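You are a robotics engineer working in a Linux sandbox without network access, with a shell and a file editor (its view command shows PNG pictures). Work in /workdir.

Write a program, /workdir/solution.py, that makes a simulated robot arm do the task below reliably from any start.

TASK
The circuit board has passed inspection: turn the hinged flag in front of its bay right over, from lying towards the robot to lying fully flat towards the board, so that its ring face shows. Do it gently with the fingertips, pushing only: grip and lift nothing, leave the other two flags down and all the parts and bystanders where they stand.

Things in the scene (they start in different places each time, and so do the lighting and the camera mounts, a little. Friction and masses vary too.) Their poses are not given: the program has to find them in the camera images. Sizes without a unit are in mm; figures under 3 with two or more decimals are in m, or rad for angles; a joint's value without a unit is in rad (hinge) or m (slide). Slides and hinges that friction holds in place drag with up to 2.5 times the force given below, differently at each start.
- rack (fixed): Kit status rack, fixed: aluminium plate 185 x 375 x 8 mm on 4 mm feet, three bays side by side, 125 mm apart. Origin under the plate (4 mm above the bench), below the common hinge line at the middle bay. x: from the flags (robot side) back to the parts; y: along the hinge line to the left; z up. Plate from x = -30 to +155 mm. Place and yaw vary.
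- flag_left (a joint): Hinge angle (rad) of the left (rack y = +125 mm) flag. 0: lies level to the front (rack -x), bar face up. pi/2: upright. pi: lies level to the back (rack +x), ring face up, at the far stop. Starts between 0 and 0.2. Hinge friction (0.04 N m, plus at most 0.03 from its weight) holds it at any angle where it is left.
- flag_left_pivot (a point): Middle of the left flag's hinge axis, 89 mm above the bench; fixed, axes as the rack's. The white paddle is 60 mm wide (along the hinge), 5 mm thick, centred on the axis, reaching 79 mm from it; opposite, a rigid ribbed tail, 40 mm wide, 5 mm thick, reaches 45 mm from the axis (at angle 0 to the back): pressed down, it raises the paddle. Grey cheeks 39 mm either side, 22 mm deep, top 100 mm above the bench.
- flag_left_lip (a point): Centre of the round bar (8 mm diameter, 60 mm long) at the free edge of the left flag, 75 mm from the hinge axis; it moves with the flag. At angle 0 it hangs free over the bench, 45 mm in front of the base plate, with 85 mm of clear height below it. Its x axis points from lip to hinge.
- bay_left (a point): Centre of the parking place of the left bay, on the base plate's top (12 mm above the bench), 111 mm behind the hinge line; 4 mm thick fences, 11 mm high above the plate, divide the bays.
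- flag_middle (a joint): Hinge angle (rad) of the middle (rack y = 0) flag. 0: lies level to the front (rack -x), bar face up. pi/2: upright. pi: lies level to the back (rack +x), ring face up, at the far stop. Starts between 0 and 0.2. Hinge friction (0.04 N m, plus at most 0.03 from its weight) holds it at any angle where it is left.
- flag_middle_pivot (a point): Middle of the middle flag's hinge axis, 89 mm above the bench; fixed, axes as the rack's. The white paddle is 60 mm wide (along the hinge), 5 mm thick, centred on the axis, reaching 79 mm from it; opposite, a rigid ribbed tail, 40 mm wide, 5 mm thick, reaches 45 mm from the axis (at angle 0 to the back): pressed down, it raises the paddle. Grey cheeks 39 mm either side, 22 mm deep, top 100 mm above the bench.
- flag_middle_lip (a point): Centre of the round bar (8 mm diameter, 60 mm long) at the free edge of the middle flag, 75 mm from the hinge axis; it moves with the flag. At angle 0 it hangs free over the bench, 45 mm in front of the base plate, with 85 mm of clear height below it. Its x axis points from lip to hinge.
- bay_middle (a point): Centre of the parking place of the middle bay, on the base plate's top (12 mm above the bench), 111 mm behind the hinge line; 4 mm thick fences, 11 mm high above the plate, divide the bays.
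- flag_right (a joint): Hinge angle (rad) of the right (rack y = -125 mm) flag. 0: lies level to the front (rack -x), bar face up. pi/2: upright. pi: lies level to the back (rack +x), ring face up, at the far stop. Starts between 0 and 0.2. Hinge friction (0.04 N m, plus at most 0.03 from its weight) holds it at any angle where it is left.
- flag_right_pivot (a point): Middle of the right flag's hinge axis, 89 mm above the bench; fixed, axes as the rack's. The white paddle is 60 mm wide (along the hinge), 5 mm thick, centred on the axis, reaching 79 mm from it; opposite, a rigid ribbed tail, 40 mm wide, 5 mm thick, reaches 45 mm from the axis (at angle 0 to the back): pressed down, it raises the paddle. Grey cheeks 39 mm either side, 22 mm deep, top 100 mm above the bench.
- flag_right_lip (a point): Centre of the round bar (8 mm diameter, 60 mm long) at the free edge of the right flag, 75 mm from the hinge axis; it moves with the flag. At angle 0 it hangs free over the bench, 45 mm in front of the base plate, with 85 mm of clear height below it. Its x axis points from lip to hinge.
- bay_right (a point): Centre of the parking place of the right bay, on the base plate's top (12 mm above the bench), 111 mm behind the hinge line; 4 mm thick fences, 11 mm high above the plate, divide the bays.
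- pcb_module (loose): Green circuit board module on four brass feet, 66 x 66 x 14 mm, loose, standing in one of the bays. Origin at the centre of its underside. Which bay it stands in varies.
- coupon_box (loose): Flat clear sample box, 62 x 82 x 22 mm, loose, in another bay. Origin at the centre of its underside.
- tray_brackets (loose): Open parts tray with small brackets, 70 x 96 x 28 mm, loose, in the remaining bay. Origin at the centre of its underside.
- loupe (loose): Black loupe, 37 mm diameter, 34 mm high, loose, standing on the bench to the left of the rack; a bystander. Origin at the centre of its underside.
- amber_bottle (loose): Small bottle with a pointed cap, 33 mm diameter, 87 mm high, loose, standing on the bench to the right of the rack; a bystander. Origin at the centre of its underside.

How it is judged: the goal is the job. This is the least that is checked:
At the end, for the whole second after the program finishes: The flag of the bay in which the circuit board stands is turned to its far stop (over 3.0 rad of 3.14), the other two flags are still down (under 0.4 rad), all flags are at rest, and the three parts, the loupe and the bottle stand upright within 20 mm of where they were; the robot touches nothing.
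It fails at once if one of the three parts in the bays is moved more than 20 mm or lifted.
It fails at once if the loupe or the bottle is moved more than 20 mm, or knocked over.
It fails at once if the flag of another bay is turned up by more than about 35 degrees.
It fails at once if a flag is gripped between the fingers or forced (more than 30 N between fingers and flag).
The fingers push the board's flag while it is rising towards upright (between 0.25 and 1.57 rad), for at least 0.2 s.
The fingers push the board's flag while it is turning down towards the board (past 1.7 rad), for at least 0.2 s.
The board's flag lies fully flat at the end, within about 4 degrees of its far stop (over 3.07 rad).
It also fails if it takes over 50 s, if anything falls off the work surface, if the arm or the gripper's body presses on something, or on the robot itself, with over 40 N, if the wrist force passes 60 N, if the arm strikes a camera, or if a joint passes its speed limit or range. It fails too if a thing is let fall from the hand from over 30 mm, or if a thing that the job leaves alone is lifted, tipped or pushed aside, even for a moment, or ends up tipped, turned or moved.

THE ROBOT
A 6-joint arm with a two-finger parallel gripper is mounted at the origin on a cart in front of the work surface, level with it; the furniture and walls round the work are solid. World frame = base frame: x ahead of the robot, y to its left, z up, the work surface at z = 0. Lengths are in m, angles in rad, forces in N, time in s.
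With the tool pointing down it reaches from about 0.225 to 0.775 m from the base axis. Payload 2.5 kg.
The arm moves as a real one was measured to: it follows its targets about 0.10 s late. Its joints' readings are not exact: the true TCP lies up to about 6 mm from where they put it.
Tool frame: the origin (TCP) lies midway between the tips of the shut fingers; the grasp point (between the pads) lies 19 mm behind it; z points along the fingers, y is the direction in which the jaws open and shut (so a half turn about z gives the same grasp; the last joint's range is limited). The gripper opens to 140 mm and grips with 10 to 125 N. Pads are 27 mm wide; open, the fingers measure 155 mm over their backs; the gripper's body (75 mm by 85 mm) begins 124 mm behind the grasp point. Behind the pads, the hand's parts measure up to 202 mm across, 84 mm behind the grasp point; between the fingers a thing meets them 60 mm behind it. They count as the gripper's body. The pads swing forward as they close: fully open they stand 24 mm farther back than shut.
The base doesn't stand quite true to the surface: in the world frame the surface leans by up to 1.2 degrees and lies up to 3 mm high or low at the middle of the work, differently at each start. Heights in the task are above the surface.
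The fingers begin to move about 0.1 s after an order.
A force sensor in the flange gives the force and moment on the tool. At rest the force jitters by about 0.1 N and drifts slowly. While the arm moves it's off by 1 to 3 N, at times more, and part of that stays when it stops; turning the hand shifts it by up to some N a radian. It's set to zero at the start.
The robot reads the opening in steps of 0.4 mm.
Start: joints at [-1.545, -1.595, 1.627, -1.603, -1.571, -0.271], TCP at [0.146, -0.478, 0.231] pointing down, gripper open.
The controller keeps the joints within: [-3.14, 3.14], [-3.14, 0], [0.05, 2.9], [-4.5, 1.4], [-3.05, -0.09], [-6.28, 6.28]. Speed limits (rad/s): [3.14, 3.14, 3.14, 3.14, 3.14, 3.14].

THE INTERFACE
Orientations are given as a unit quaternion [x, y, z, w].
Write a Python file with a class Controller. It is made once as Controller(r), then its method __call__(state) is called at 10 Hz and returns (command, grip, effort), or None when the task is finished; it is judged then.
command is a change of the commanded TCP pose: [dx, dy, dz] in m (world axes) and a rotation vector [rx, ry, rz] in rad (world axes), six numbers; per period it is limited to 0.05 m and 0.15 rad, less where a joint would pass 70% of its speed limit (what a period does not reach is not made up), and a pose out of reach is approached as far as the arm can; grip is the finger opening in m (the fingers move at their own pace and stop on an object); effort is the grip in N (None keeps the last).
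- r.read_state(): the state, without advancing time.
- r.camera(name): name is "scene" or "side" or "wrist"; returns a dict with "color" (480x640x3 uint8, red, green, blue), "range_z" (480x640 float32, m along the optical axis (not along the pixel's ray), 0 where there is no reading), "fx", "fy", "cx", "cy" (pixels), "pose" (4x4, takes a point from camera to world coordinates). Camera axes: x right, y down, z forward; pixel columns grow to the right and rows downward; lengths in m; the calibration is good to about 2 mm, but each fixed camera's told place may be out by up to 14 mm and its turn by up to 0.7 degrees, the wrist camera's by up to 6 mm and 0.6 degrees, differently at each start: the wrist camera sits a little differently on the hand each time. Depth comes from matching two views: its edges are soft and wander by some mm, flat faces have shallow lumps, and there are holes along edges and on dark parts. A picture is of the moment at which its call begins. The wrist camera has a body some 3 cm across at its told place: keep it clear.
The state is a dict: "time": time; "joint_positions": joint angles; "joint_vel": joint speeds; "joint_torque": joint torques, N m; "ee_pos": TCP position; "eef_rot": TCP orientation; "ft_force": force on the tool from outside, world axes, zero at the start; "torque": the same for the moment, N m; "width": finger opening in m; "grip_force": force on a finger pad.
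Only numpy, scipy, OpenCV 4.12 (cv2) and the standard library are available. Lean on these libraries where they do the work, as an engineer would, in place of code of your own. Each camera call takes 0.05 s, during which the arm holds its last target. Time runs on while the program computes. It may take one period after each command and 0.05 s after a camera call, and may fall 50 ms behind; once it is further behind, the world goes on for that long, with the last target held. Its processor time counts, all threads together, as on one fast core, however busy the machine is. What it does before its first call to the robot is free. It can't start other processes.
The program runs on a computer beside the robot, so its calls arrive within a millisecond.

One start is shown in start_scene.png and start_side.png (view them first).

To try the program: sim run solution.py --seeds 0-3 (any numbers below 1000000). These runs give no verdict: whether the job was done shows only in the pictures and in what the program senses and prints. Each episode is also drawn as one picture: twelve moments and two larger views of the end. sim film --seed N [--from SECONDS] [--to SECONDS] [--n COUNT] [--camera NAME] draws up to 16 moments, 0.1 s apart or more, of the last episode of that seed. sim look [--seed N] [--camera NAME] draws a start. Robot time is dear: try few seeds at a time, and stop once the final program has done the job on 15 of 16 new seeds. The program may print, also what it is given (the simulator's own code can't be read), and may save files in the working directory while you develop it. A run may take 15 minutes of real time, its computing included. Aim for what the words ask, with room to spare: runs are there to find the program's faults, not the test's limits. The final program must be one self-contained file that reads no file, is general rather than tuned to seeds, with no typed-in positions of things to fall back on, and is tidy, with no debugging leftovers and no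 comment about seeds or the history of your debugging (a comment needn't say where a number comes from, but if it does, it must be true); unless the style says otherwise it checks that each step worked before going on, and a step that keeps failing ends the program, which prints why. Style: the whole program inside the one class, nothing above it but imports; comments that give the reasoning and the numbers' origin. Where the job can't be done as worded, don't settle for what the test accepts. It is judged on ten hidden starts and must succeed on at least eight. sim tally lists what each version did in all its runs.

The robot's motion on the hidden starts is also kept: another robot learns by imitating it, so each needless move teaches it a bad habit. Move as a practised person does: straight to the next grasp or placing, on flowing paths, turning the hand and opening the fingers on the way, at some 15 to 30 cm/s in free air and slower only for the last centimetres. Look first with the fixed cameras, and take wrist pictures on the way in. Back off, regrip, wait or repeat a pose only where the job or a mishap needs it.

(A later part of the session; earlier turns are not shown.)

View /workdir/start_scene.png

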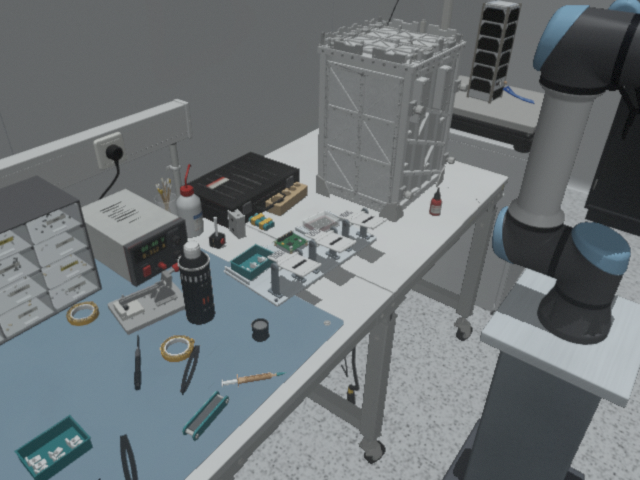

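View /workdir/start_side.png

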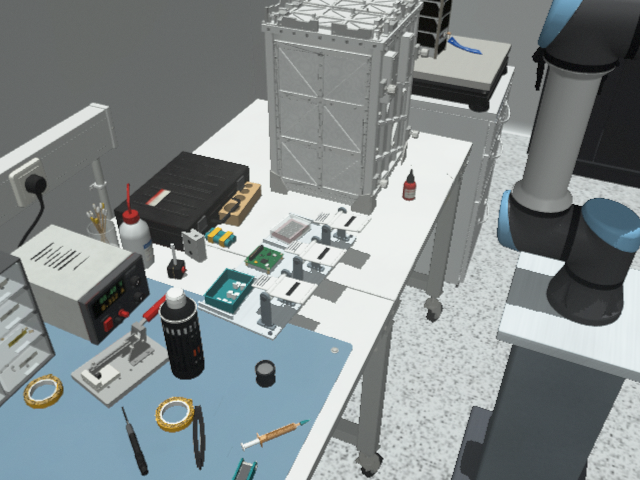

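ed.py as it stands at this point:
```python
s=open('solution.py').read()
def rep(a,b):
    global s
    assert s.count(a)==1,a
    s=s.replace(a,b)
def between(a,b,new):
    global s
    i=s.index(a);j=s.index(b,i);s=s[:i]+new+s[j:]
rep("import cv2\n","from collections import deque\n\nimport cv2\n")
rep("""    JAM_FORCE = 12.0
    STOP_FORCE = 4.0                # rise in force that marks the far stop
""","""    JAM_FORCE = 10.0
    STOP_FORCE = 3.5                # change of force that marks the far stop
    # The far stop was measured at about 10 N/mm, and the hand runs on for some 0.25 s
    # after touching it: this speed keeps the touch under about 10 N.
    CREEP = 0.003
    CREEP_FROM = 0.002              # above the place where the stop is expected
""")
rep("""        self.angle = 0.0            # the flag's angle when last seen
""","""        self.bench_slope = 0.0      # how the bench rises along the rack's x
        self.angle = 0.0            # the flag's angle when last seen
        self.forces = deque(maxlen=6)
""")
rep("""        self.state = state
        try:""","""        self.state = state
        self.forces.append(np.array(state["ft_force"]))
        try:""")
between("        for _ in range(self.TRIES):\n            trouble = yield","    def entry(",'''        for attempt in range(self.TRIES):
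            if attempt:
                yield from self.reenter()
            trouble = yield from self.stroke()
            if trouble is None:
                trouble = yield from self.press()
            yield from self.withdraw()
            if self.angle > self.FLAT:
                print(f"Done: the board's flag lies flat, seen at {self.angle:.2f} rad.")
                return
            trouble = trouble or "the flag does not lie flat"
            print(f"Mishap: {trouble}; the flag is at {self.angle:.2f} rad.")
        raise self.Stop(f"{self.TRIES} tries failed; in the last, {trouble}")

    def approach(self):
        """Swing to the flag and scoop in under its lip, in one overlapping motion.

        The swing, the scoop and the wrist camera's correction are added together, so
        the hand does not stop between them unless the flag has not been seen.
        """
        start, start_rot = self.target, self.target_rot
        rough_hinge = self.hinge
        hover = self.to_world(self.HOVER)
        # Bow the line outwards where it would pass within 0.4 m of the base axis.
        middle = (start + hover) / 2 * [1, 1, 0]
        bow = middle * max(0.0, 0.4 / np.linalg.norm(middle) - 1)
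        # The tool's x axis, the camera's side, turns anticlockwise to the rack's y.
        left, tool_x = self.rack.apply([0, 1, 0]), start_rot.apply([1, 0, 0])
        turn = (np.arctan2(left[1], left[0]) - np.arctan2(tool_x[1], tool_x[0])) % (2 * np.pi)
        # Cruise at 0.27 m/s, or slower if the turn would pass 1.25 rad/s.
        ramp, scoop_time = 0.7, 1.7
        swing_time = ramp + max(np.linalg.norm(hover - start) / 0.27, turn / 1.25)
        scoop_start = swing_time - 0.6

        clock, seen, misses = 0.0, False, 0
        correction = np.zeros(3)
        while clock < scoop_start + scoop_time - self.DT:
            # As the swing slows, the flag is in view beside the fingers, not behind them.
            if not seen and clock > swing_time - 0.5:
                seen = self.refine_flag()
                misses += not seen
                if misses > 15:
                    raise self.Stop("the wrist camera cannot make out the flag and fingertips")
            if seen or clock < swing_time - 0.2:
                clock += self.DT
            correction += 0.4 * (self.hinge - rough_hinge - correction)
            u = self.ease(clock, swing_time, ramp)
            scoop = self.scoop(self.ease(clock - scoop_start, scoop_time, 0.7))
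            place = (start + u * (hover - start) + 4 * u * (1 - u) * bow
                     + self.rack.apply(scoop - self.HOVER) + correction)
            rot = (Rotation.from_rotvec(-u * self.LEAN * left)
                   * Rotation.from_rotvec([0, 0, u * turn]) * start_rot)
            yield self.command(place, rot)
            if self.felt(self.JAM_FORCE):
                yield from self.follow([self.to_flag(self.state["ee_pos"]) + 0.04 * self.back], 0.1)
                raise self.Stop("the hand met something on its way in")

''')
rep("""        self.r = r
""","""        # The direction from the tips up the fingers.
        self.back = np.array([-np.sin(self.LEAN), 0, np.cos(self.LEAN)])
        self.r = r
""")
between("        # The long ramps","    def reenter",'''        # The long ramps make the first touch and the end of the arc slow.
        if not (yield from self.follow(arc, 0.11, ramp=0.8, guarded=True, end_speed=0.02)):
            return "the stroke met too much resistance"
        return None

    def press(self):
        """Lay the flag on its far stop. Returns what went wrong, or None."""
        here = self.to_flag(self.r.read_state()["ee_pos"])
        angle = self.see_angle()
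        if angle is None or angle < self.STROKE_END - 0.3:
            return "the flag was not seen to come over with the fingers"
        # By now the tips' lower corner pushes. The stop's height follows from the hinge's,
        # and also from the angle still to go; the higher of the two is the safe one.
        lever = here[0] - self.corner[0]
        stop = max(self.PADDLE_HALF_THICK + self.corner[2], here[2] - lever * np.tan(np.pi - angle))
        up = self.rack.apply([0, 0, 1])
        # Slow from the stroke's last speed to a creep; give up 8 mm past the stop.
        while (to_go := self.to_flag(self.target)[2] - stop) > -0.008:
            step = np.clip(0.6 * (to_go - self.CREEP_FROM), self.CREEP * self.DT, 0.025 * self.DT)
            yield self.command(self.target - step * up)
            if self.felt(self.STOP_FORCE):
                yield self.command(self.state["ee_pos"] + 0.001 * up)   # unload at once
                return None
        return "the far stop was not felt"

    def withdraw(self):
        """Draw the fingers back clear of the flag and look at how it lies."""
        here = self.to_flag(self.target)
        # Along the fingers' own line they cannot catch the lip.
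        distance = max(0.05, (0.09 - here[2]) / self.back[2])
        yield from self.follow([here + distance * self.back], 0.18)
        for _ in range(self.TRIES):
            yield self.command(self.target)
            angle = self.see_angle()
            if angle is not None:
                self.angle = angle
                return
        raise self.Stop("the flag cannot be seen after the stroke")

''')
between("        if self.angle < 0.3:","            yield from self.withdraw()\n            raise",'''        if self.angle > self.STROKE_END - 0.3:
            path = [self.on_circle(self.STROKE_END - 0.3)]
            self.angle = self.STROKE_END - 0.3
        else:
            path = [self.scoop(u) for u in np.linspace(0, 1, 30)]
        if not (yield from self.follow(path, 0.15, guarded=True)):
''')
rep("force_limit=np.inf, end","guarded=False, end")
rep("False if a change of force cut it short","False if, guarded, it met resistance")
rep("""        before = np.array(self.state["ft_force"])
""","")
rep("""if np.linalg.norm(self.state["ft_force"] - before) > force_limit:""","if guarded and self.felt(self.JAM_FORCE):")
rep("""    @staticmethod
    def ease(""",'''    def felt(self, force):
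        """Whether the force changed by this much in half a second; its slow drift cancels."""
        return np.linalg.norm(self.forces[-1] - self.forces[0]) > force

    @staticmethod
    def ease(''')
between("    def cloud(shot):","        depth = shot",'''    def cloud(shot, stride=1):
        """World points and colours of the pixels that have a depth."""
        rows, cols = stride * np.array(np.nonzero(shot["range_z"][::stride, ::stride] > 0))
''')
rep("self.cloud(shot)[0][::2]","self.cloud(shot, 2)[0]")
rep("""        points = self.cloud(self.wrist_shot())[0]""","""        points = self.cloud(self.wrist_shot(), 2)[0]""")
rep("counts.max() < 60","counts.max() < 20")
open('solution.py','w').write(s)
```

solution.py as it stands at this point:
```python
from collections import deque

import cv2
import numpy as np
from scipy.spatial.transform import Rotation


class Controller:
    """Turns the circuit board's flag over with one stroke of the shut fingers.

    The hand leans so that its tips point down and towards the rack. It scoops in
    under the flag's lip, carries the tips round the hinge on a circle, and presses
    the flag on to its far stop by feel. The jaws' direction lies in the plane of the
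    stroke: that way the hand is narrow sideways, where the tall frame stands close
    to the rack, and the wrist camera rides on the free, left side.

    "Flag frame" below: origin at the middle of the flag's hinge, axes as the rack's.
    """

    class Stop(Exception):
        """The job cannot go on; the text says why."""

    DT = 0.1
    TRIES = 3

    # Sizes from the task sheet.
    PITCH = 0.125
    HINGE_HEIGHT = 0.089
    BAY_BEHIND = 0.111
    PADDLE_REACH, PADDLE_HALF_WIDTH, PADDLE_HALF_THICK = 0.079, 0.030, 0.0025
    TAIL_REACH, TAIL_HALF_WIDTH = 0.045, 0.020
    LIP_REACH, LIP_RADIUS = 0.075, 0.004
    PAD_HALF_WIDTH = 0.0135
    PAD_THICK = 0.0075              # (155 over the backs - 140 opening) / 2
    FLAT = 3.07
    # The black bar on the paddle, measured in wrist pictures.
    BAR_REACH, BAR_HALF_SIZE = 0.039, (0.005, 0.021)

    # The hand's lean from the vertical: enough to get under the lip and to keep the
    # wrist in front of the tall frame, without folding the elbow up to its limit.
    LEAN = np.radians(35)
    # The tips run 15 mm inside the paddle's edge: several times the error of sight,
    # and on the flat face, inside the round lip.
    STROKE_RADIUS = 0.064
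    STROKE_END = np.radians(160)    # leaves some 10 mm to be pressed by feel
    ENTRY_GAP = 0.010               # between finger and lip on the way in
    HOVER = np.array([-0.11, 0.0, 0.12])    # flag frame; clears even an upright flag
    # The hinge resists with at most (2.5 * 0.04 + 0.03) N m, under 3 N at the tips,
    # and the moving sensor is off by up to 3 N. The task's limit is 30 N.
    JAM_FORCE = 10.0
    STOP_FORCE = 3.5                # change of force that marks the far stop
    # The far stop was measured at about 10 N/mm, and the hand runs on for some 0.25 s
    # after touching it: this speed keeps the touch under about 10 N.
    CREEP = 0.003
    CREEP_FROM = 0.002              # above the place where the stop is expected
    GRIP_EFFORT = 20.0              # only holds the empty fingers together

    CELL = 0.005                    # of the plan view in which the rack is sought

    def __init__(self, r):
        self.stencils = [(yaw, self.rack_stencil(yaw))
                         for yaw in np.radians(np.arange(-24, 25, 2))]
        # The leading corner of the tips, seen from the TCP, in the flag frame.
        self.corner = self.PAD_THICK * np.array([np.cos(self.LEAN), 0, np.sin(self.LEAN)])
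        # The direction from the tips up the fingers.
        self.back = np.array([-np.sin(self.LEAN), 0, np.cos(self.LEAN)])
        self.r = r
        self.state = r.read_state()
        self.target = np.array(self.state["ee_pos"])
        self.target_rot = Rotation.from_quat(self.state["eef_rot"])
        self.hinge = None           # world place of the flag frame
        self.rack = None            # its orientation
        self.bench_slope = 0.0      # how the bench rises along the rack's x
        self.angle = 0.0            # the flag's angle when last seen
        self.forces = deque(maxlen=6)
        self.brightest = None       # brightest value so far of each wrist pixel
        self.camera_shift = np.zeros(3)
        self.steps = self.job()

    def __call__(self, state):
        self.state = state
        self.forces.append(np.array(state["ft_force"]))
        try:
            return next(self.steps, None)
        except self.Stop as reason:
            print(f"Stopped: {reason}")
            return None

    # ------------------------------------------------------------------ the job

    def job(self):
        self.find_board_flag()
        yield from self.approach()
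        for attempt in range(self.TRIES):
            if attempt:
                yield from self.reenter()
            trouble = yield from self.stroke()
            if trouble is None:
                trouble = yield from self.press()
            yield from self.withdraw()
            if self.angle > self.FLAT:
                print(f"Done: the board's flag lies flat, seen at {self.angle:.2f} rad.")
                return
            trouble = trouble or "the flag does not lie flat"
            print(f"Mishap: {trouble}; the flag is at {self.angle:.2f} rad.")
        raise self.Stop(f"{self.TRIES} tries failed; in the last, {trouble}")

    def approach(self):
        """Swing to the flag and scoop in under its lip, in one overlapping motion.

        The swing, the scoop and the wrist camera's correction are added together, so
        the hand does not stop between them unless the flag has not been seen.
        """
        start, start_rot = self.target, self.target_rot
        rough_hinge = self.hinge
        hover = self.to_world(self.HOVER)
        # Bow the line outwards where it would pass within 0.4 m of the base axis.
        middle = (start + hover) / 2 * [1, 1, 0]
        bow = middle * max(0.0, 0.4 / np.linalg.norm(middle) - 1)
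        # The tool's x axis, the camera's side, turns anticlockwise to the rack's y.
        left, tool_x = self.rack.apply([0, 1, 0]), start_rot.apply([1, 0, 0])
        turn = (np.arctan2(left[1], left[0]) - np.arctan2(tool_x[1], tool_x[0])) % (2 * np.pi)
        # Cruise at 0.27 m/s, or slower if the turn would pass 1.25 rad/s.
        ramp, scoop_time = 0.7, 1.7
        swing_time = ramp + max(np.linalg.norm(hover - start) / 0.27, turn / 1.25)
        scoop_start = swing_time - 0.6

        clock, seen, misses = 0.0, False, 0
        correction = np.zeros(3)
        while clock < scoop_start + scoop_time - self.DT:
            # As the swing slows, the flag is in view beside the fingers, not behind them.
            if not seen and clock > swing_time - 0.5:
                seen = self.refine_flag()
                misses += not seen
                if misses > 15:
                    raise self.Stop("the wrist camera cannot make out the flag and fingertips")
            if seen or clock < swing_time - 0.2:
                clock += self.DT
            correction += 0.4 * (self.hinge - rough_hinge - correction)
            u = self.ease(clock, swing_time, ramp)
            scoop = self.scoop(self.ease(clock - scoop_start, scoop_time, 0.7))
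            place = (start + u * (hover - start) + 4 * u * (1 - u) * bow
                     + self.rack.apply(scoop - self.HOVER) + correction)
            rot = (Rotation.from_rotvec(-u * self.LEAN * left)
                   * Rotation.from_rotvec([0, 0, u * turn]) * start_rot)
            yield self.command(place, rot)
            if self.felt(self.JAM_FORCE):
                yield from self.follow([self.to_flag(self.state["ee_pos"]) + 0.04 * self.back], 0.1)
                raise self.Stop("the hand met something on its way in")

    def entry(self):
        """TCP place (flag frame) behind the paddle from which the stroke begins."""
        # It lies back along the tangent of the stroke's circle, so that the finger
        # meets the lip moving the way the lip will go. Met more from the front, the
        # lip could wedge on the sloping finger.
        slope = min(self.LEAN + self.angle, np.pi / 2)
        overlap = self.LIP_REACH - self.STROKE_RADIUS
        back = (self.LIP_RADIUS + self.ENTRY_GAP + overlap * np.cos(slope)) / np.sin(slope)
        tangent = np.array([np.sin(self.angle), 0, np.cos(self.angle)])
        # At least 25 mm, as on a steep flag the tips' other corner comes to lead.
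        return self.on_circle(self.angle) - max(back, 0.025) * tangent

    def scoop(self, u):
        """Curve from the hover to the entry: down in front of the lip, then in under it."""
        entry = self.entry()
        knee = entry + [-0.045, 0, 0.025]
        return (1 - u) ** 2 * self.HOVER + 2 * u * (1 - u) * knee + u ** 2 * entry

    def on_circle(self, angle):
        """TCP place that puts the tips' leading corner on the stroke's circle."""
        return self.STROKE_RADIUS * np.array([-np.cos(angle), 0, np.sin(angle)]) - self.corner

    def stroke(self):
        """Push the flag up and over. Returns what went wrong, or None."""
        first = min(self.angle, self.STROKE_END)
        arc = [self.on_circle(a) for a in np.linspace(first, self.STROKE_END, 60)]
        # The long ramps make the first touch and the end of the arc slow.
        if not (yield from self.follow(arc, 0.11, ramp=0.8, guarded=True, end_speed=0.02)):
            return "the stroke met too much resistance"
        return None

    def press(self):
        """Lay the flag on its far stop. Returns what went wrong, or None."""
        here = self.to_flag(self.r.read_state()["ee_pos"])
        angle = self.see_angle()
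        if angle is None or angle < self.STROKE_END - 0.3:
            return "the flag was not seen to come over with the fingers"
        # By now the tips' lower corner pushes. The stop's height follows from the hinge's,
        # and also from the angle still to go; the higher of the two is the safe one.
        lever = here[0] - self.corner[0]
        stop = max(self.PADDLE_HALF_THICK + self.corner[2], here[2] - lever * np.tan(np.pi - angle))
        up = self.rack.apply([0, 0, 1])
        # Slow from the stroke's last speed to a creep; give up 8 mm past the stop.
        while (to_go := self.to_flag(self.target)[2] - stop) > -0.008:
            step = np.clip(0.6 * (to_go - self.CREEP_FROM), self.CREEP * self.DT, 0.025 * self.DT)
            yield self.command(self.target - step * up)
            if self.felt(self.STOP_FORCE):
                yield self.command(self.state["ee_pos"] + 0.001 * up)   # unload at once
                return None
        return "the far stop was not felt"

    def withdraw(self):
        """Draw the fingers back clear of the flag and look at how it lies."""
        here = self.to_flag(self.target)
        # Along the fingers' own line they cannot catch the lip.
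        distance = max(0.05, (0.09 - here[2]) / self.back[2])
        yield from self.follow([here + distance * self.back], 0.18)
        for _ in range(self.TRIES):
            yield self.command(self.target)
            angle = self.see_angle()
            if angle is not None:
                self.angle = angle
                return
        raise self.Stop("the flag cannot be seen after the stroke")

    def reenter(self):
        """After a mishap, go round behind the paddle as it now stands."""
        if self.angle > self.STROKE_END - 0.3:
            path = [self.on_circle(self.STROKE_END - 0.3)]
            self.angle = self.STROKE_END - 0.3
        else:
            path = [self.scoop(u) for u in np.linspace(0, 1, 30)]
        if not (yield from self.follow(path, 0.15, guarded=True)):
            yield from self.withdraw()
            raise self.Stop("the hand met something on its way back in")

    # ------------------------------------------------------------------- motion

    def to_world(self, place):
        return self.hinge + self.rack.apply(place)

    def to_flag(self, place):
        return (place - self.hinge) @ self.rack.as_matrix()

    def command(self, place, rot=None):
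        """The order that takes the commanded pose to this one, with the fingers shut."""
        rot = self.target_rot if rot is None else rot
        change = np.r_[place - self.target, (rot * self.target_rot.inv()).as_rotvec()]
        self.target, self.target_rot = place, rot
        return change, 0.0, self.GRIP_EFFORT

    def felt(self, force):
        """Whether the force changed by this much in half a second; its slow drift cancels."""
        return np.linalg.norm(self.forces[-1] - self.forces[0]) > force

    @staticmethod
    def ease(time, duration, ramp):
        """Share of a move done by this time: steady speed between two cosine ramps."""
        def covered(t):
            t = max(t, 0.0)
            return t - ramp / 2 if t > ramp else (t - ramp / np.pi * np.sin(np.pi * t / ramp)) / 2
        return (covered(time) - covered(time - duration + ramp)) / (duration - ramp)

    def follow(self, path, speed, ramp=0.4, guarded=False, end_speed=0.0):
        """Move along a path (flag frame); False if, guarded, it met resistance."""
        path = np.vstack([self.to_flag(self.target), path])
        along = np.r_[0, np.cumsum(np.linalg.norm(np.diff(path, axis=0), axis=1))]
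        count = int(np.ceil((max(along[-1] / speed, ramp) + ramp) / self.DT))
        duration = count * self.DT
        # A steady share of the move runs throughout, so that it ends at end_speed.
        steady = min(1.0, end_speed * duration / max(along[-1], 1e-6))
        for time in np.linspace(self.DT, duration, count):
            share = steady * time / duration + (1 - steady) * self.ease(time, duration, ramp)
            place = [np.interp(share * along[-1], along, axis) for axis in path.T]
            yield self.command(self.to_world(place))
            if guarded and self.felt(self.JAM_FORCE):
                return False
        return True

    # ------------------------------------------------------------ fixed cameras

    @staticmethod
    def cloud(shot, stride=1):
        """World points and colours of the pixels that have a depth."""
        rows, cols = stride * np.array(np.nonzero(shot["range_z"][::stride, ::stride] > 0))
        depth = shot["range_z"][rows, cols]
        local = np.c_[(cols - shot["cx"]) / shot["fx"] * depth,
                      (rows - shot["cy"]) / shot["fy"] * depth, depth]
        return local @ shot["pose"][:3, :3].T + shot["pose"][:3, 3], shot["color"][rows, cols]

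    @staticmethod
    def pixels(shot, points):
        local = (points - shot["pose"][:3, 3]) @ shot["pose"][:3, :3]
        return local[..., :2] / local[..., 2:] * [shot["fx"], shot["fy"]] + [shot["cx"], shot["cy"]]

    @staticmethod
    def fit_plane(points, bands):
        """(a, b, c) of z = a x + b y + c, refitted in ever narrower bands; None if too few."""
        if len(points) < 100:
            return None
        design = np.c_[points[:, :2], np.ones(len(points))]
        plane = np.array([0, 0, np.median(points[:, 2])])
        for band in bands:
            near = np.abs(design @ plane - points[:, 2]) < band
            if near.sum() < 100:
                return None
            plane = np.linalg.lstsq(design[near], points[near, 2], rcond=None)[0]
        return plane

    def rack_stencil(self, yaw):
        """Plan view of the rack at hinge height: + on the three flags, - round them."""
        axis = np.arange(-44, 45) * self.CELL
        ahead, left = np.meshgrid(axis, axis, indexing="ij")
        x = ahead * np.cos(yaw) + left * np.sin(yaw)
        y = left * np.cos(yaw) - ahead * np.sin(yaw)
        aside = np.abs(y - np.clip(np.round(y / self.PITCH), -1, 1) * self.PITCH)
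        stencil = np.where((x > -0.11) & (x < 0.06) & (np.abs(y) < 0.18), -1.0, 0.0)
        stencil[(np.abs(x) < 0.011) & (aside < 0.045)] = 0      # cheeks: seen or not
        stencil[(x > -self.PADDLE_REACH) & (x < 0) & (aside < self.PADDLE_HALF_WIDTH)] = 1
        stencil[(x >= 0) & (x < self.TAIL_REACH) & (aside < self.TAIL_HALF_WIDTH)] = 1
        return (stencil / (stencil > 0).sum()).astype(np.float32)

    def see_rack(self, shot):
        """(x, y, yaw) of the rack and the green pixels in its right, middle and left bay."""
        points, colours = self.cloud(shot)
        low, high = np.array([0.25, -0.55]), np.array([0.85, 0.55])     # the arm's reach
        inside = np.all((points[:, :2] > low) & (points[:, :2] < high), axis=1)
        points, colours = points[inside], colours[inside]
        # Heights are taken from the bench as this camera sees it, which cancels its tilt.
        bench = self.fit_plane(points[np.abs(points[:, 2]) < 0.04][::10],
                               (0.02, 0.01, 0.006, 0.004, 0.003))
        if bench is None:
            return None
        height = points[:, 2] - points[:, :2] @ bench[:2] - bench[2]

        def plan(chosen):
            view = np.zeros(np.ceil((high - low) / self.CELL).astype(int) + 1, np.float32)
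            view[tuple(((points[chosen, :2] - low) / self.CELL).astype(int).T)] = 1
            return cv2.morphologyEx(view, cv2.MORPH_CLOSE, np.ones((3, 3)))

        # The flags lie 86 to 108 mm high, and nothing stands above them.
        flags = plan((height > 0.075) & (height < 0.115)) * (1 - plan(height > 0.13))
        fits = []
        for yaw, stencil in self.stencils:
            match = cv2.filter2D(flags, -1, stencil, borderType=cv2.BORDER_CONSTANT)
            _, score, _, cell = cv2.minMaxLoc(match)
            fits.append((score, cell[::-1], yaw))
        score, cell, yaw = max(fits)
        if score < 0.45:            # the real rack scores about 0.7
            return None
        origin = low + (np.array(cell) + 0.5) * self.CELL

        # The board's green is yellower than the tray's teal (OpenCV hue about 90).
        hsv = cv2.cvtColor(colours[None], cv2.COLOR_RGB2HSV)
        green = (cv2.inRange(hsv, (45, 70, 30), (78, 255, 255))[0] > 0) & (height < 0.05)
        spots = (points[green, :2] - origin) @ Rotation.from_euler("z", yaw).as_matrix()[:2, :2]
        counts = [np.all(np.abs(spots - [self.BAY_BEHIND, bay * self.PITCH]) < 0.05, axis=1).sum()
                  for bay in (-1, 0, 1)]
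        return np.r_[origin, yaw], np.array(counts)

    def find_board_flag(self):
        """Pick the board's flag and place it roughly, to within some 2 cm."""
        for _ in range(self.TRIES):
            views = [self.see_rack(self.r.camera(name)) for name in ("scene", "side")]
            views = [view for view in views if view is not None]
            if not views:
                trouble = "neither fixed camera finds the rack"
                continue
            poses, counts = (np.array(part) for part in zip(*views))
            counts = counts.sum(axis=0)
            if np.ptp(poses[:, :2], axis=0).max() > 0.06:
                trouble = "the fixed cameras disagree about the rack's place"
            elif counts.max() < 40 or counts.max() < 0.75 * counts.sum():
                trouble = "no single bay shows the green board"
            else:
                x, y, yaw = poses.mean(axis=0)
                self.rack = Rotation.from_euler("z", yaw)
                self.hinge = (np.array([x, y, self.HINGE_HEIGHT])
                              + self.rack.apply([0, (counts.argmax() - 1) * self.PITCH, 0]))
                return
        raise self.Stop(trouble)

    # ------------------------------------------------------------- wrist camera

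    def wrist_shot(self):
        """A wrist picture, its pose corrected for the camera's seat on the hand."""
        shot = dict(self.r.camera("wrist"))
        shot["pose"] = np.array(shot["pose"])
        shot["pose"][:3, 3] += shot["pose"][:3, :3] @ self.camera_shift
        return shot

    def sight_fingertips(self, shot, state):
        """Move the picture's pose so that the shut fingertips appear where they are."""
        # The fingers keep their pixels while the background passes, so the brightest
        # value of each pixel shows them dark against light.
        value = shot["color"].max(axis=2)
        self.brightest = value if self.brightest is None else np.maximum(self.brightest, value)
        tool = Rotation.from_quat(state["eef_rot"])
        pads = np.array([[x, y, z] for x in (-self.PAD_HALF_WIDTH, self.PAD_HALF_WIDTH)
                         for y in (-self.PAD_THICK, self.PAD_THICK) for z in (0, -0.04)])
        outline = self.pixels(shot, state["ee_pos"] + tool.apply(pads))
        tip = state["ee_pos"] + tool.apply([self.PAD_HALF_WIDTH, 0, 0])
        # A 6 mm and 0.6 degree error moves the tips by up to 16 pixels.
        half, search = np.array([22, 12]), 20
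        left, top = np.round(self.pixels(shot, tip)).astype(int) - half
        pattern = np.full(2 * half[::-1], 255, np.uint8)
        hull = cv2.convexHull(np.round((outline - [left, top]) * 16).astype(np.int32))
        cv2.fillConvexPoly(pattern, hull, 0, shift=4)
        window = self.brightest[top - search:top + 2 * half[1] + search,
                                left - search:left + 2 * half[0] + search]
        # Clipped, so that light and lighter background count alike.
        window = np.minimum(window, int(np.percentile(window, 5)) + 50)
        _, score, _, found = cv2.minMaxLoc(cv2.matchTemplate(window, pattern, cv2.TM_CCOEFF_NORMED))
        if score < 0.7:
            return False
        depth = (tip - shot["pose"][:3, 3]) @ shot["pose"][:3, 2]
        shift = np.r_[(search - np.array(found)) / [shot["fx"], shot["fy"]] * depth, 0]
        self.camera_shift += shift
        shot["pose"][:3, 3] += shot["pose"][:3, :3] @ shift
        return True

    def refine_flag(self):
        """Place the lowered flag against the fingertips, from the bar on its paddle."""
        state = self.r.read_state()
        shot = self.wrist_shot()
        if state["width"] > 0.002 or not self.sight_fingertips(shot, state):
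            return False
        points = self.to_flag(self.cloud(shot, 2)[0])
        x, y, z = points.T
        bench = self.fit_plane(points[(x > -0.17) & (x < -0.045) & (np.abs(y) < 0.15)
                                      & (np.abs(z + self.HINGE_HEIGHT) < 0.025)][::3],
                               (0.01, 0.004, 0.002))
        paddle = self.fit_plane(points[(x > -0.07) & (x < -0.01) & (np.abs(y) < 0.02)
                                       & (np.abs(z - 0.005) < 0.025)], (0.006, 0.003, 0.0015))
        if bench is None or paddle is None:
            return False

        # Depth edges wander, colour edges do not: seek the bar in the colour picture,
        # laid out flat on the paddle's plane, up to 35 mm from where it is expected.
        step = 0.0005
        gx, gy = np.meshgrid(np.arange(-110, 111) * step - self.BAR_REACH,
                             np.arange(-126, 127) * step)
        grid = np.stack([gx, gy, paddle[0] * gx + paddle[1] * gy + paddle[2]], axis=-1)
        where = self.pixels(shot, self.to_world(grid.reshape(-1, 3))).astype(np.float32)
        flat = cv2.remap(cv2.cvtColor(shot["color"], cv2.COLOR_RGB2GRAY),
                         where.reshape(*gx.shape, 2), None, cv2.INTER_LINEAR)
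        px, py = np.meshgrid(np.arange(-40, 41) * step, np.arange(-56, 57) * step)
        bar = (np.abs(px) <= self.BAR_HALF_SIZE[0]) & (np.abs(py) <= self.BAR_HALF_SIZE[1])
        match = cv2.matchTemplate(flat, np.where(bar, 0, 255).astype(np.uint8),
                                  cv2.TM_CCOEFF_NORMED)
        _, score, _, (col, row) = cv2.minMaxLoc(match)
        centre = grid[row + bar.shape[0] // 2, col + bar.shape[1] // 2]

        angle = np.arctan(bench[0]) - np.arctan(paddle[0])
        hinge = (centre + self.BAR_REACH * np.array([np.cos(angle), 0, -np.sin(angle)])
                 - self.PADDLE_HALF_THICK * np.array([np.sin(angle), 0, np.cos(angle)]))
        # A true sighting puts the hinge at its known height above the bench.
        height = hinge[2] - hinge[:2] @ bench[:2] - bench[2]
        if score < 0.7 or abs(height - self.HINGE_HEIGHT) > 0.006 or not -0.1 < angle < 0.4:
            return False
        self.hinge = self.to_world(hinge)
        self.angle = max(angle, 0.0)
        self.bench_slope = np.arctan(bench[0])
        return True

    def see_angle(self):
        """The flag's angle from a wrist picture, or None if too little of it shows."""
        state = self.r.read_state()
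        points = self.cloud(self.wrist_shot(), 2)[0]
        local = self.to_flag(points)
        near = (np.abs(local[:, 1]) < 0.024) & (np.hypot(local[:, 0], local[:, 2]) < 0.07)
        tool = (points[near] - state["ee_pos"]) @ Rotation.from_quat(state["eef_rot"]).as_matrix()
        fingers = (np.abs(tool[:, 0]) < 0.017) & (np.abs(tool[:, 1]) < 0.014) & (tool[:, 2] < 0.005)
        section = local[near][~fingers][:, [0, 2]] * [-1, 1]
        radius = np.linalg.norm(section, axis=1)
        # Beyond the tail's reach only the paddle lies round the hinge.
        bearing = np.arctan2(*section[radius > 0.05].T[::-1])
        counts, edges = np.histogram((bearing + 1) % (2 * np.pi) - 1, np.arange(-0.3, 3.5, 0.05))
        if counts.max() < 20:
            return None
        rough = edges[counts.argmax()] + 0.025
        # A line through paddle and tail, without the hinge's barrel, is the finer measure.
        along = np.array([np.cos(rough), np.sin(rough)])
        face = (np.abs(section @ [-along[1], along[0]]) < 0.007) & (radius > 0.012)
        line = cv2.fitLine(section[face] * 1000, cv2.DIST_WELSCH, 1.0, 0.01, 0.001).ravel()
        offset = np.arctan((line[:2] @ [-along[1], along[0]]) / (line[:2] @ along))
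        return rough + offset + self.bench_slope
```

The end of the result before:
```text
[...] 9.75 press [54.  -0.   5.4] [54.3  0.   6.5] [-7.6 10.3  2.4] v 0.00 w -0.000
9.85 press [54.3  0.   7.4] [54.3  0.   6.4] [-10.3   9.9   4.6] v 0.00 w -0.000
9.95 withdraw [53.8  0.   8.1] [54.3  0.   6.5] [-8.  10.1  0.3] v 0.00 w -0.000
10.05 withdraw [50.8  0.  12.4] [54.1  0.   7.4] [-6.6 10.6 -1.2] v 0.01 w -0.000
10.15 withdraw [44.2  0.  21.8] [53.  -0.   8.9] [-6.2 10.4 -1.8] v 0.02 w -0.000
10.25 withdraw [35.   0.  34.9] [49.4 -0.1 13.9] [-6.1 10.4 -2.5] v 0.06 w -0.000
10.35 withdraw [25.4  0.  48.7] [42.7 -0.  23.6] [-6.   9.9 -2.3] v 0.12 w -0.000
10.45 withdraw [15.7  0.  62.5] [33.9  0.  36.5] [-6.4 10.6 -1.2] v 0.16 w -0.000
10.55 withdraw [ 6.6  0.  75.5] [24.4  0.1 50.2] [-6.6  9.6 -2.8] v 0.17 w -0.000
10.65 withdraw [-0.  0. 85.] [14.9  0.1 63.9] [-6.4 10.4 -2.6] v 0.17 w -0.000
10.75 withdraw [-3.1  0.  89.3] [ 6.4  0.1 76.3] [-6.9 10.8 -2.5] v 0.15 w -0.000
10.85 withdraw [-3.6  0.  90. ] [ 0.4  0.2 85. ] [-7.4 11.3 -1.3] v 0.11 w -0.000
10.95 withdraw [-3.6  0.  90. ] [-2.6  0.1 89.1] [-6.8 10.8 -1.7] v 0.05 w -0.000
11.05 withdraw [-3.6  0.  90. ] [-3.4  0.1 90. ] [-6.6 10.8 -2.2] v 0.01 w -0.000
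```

```bash
cd /workdir; cat > ed2.py <<'E'
exec(open('ed.py').read().split('rep("import cv2')[0])
between("        if self.angle > self.STROKE_END - 0.3:\n            path","        if not (yield from self.follow(path, 0.15",'''        if self.angle > 2.0:        # leaning well over: the fingers are behind it already
            path = [self.entry()]
        else:
            if self.angle < 0.3:    # missed altogether: take a fresh look on the way
                yield from self.follow([self.HOVER], 0.2)
                self.refine_flag()
            path = [self.scoop(u) for u in np.linspace(0, 1, 30)]
''')
rep("JAM_FORCE = 10.0","JAM_FORCE = 12.0")
rep("""            if self.felt(self.STOP_FORCE):
""","""            # The sensor is less steady until the hand has slowed to the creep.
            if self.felt(self.STOP_FORCE * (1 if to_go < self.CREEP_FROM else 2)):
""")
open('solution.py','w').write(s)
E
python3 ed2.py; cat solution.py dev_tail.py > dev.py
cat dev.py - > fault.py <<'E'
B2=Controller
class Controller(B2):
    n=0
    def stroke(s):
        s.n+=1
        if s.n==1:
            yield from s.follow([s.on_circle(a) for a in np.linspace(s.angle,1.1,30)],.1)
            return 'injected jam'
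        return (yield from super().stroke())
    def press(s):
        if s.n==2: return 'injected early stop'
        return (yield from super().press())
E
sim run fault.py --seeds 7
cat > stats.py <<'E'
import pickle,glob,numpy as np,os
for f in sorted(glob.glob('logs/*'),key=os.path.getmtime):
    log,shots,h,F,r=pickle.load(open(f,'rb'));Fo=np.array([l[4] for l in log]);ph=np.array([l[1] for l in log])
    d=np.r_[np.zeros(5),np.linalg.norm(Fo[5:]-Fo[:-5],axis=1)];p=np.where(ph=='press')[0]
    print(f,'dF approach %.1f stroke %.1f'%(d[ph==''].max(),d[ph=='stroke'].max()),'press',d[p].round(1))
E
python3 stats.py
```

```text
seed 7: ran (18.52 s, 0.38 s of it while the program computed)
  peaks (forces smoothed over 0.04 s; joint_speed as a share of its limit): {'wrist_N': 5.82, 'joint_speed': 0.34}
  printed:
    refine 3.08 True [-0.4  1.5 -4.1] 0.11 [ 2.8 -1.1  0. ]
    angle 1.1399281038100892
    Mishap: injected jam; the flag is at 1.14 rad.
    angle 2.8865111044215137
    Mishap: injected early stop; the flag is at 2.89 rad.
    angle 2.88835635742462
    press end [54.2  0.   5.7] [-7.4 -1.7  0.1]
    angle 3.1377900539917496
    Done: the board's flag lies flat, seen at 3.14 rad.
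    log 0.5613_0.0628 yaw -4.0 elbow 2.611428
seed 7 drawn, picture: /workdir/pics/film_16_7.png
1 run
logs/0.5572_-0.0225.pkl dF approach 3.5 stroke 2.0 press [1.1 1.4 0.5 1.  1.1 1.  0.7 0.5 0.6 0.3 0.4]
logs/0.5675_0.1050.pkl dF approach 6.0 stroke 3.4 press [1.7 0.3 1.3 1.5 2.2 2.3 1.8 0.3 0.8 0.6 0.5 0.4 0.6 0.5 3.4 7.9]
logs/0.5675_0.1150.pkl dF approach 4.9 stroke 2.4 press [1.  0.5 1.9 2.3 2.1 2.3 1.7 0.6 0.3 0.4 0.8 0.4 0.6 0.4 0.4 4.2]
logs/0.5619_0.3093.pkl dF approach 5.2 stroke 3.5 press [1.4 1.2 1.2 1.6 1.7 2.2 2.1 0.6 0.5 0.4 0.6 0.3 0.2 0.2 0.3 0.1 3.3 6.5]
logs/0.5613_0.0628.pkl dF approach 4.1 stroke 2.4 press [0.6 1.2 1.7 1.  1.4 1.1 0.8 0.6 0.4 0.3 0.4 0.4 0.3 0.  0.4 0.7 0.4 0.2
 1.6 5.6]
```

```bash
cd /workdir; sed -i "s/     # the arm's reach/     # bench before the arm/" solution.py; awk 'length>101{print FILENAME": "FNR}' solution.py; sim run solution.py --seeds 100-107
```

```text
seed 100: ran (11.87 s, 0.42 s of it while the program computed)
  peaks (forces smoothed over 0.04 s; joint_speed as a share of its limit): {'wrist_N': 4.46, 'joint_speed': 0.33}
  printed:
    Done: the board's flag lies flat, seen at 3.14 rad.
seed 101: ran (11.67 s, 0.42 s of it while the program computed)
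  peaks (forces smoothed over 0.04 s; joint_speed as a share of its limit): {'wrist_N': 6.4, 'joint_speed': 0.33}
  printed:
    Done: the board's flag lies flat, seen at 3.14 rad.
seed 102: ran (11.9 s, 0.45 s of it while the program computed)
  peaks (forces smoothed over 0.04 s; joint_speed as a share of its limit): {'wrist_N': 5.27, 'joint_speed': 0.36}
  printed:
    Done: the board's flag lies flat, seen at 3.13 rad.
seed 103: ran (11.86 s, 0.41 s of it while the program computed)
  peaks (forces smoothed over 0.04 s; joint_speed as a share of its limit): {'wrist_N': 7.3, 'joint_speed': 0.35}
  printed:
    Done: the board's flag lies flat, seen at 3.14 rad.
seed 104: ran (12.17 s, 0.42 s of it while the program computed)
  peaks (forces smoothed over 0.04 s; joint_speed as a share of its limit): {'wrist_N': 4.77, 'joint_speed': 0.33}
  printed:
    Done: the board's flag lies flat, seen at 3.14 rad.
seed 105: ran (11.91 s, 0.36 s of it while the program computed)
  peaks (forces smoothed over 0.04 s; joint_speed as a share of its limit): {'wrist_N': 7.62, 'joint_speed': 0.31}
  printed:
    Done: the board's flag lies flat, seen at 3.14 rad.
seed 106: ran (11.54 s, 0.59 s of it while the program computed)
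  peaks (forces smoothed over 0.04 s; joint_speed as a share of its limit): {'wrist_N': 5.52, 'joint_speed': 0.3}
  printed:
    Done: the board's flag lies flat, seen at 3.14 rad.
seed 107: ran (12.12 s, 0.37 s of it while the program computed)
  peaks (forces smoothed over 0.04 s; joint_speed as a share of its limit): {'wrist_N': 4.69, 'joint_speed': 0.31}
  printed:
    Done: the board's flag lies flat, seen at 3.15 rad.
seed 100 drawn, picture: /workdir/pics/film_24_100.png
seed 101 drawn, picture: /workdir/pics/film_24_101.png
seed 102 drawn, picture: /workdir/pics/film_24_102.png
seed 103 drawn, picture: /workdir/pics/film_24_103.png
seed 104 drawn, picture: /workdir/pics/film_24_104.png
seed 105 drawn, picture: /workdir/pics/film_24_105.png
seed 106 drawn, picture: /workdir/pics/film_24_106.png
seed 107 drawn, picture: /workdir/pics/film_24_107.png
8 run
```

```bash
cd /workdir; sim run solution.py --seeds 108-115 | grep -v drawn; cat > m.py <<'E'
import cv2,glob,numpy as np
for name,lo in(('a',100),('b',108)):
    t=[]
    for k in range(lo,lo+8):
        im=cv2.imread(glob.glob(f'pics/film_*_{k}.png')[0])
        a=cv2.resize(im[40:170,80:250],(392,300),interpolation=cv2.INTER_CUBIC)
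        t.append(np.hstack([a,im[775:1075,720:1120]]));cv2.putText(t[-1],str(k),(5,20),0,.7,(0,255,255),2)
    cv2.imwrite(name+'.png',np.vstack([np.hstack(t[i:i+2]) for i in range(0,8,2)]))
E
python3 m.py; sim tally
```

View /workdir/a.png

View /workdir/b.png

```text
seed 108: ran (12.07 s, 0.42 s of it while the program computed)
  peaks (forces smoothed over 0.04 s; joint_speed as a share of its limit): {'wrist_N': 5.42, 'joint_speed': 0.3}
  printed:
    Done: the board's flag lies flat, seen at 3.14 rad.
seed 109: ran (12.55 s, 0.5 s of it while the program computed)
  peaks (forces smoothed over 0.04 s; joint_speed as a share of its limit): {'wrist_N': 6.18, 'joint_speed': 0.3}
  printed:
    Done: the board's flag lies flat, seen at 3.14 rad.
seed 110: ran (11.58 s, 0.43 s of it while the program computed)
  peaks (forces smoothed over 0.04 s; joint_speed as a share of its limit): {'wrist_N': 4.34, 'joint_speed': 0.31}
  printed:
    Done: the board's flag lies flat, seen at 3.14 rad.
seed 111: ran (11.83 s, 0.58 s of it while the program computed)
  peaks (forces smoothed over 0.04 s; joint_speed as a share of its limit): {'wrist_N': 4.99, 'joint_speed': 0.35}
  printed:
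    Done: the board's flag lies flat, seen at 3.14 rad.
seed 112: ran (11.78 s, 0.43 s of it while the program computed)
  peaks (forces smoothed over 0.04 s; joint_speed as a share of its limit): {'wrist_N': 6.33, 'joint_speed': 0.36}
  printed:
    Done: the board's flag lies flat, seen at 3.14 rad.
seed 113: ran (12.65 s, 0.4 s of it while the program computed)
  peaks (forces smoothed over 0.04 s; joint_speed as a share of its limit): {'wrist_N': 8.21, 'joint_speed': 0.35}
  printed:
    Done: the board's flag lies flat, seen at 3.14 rad.
seed 114: ran (11.67 s, 0.42 s of it while the program computed)
  peaks (forces smoothed over 0.04 s; joint_speed as a share of its limit): {'wrist_N': 7.5, 'joint_speed': 0.31}
  printed:
    Done: the board's flag lies flat, seen at 3.14 rad.
seed 115: ran (11.73 s, 0.58 s of it while the program computed)
  peaks (forces smoothed over 0.04 s; joint_speed as a share of its limit): {'wrist_N': 4.89, 'joint_speed': 0.33}
  printed:
    Done: the board's flag lies flat, seen at 3.14 rad.
8 run
version 1, grab.py: 8 runs, on seeds 0-7; peak wrist force 0 N, highest fall 0 mm, largest shift of a thing to be left alone 0 mm
version 2, explore.py: 3 runs, on seeds 1-3; peak wrist force 3 N, highest fall 0 mm, largest shift of a thing to be left alone 0 mm
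version 3, dev.py: 1 runs, on seeds 3; peak wrist force 26 N, highest fall 0 mm, largest shift of a thing to be left alone 0 mm
version 4, dev.py: 3 runs, on seeds 0-2; peak wrist force 9 N, highest fall 0 mm, largest shift of a thing to be left alone 0 mm
version 5, fault.py: 1 runs, on seeds 7; peak wrist force 6 N, highest fall 0 mm, largest shift of a thing to be left alone 0 mm
version 6, solution.py as it stands: 16 runs, on seeds 100-115; peak wrist force 8 N, highest fall 0 mm, largest shift of a thing to be left alone 0 mm
```

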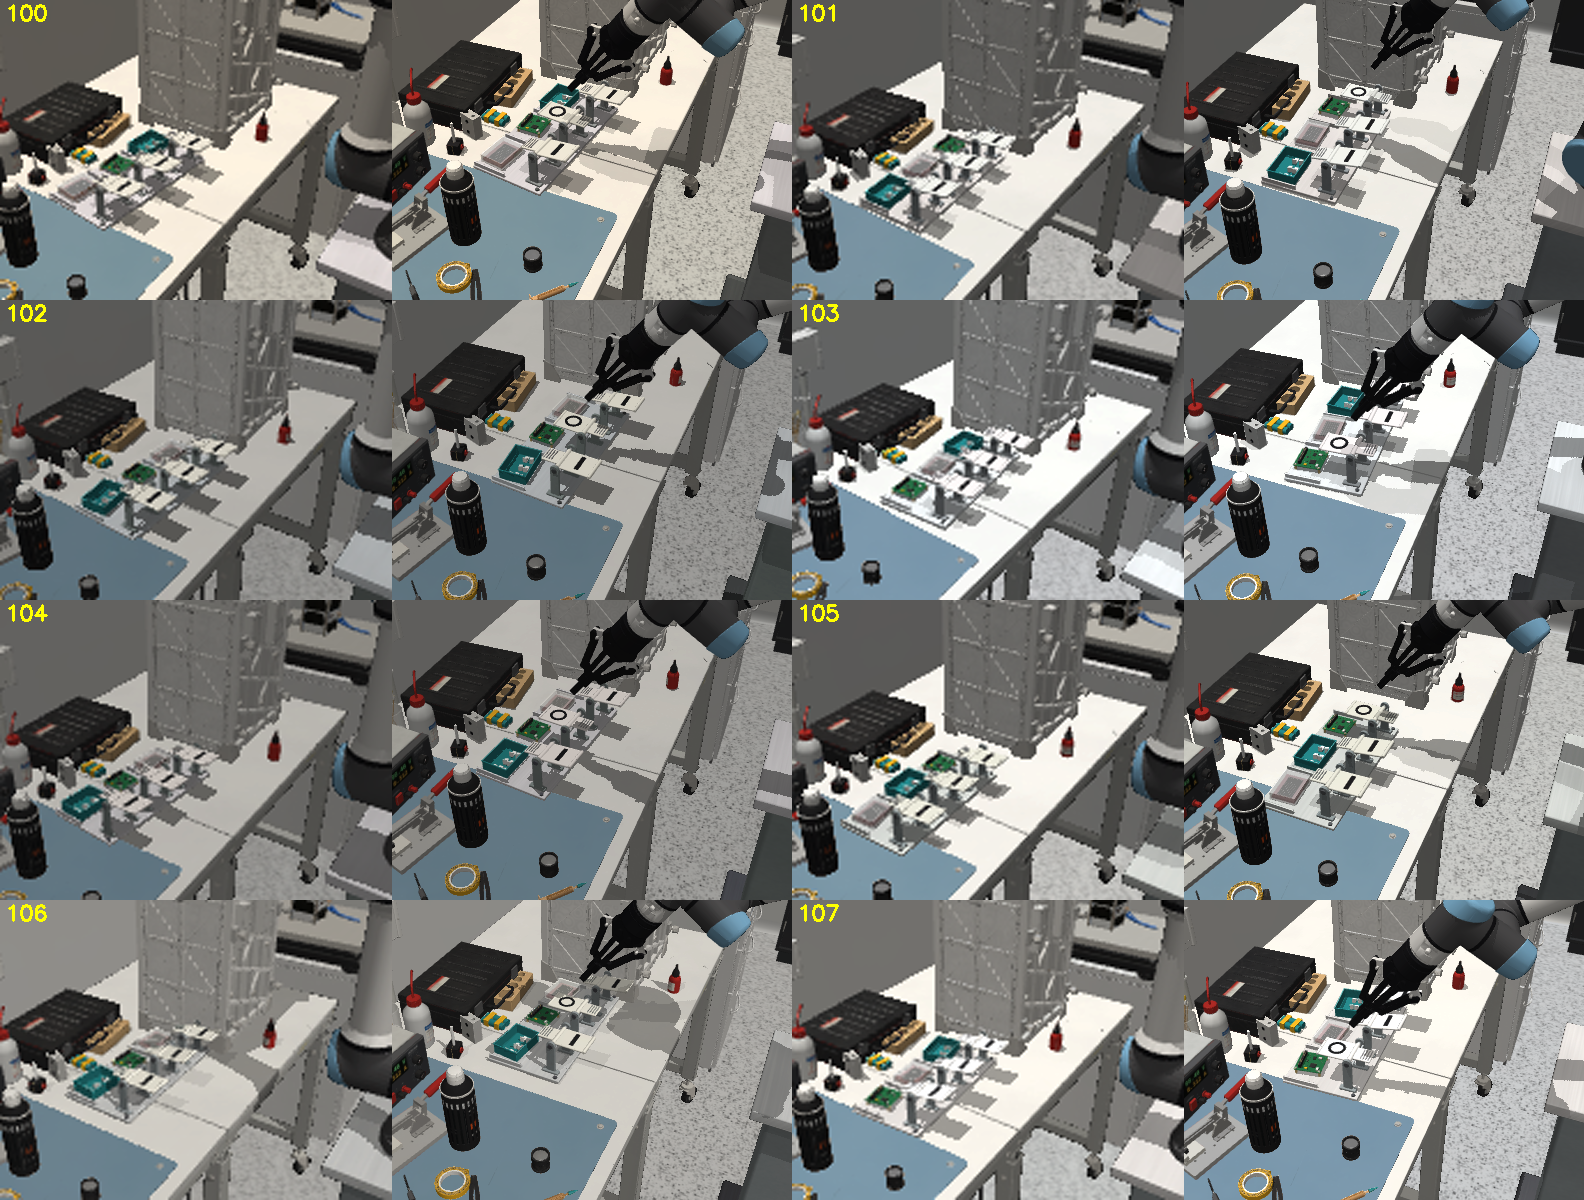

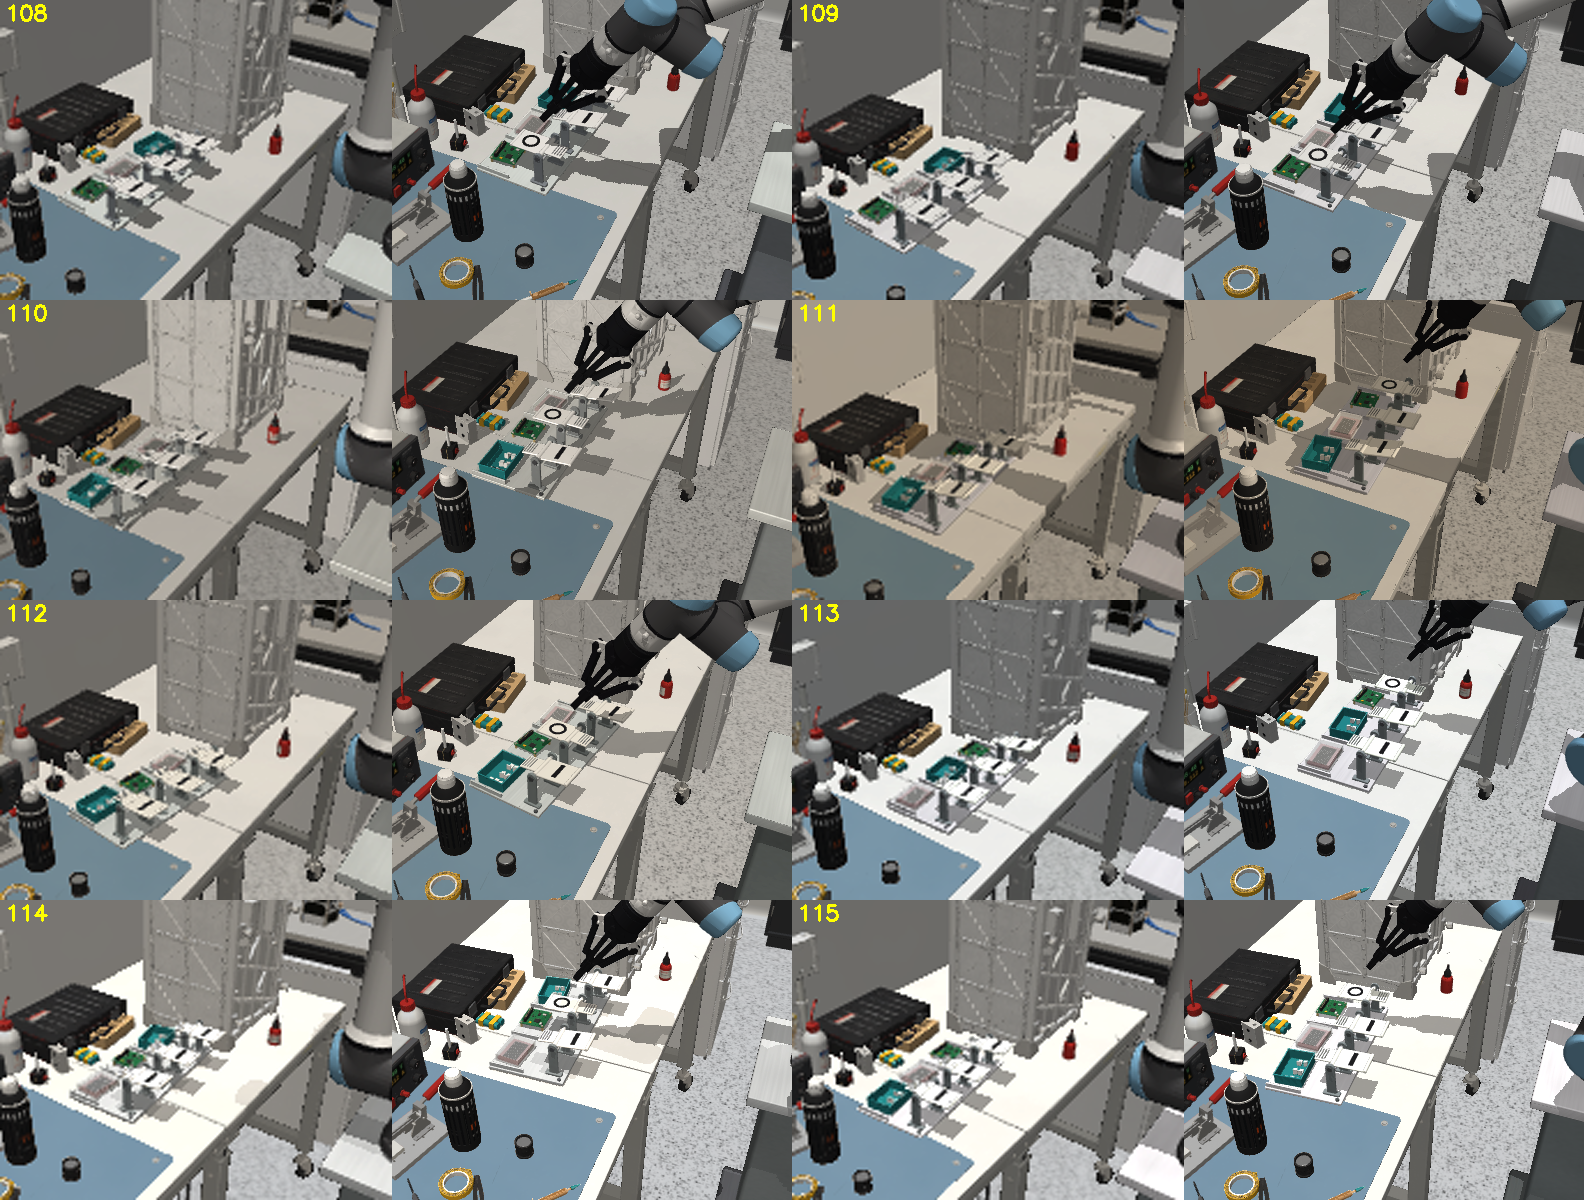

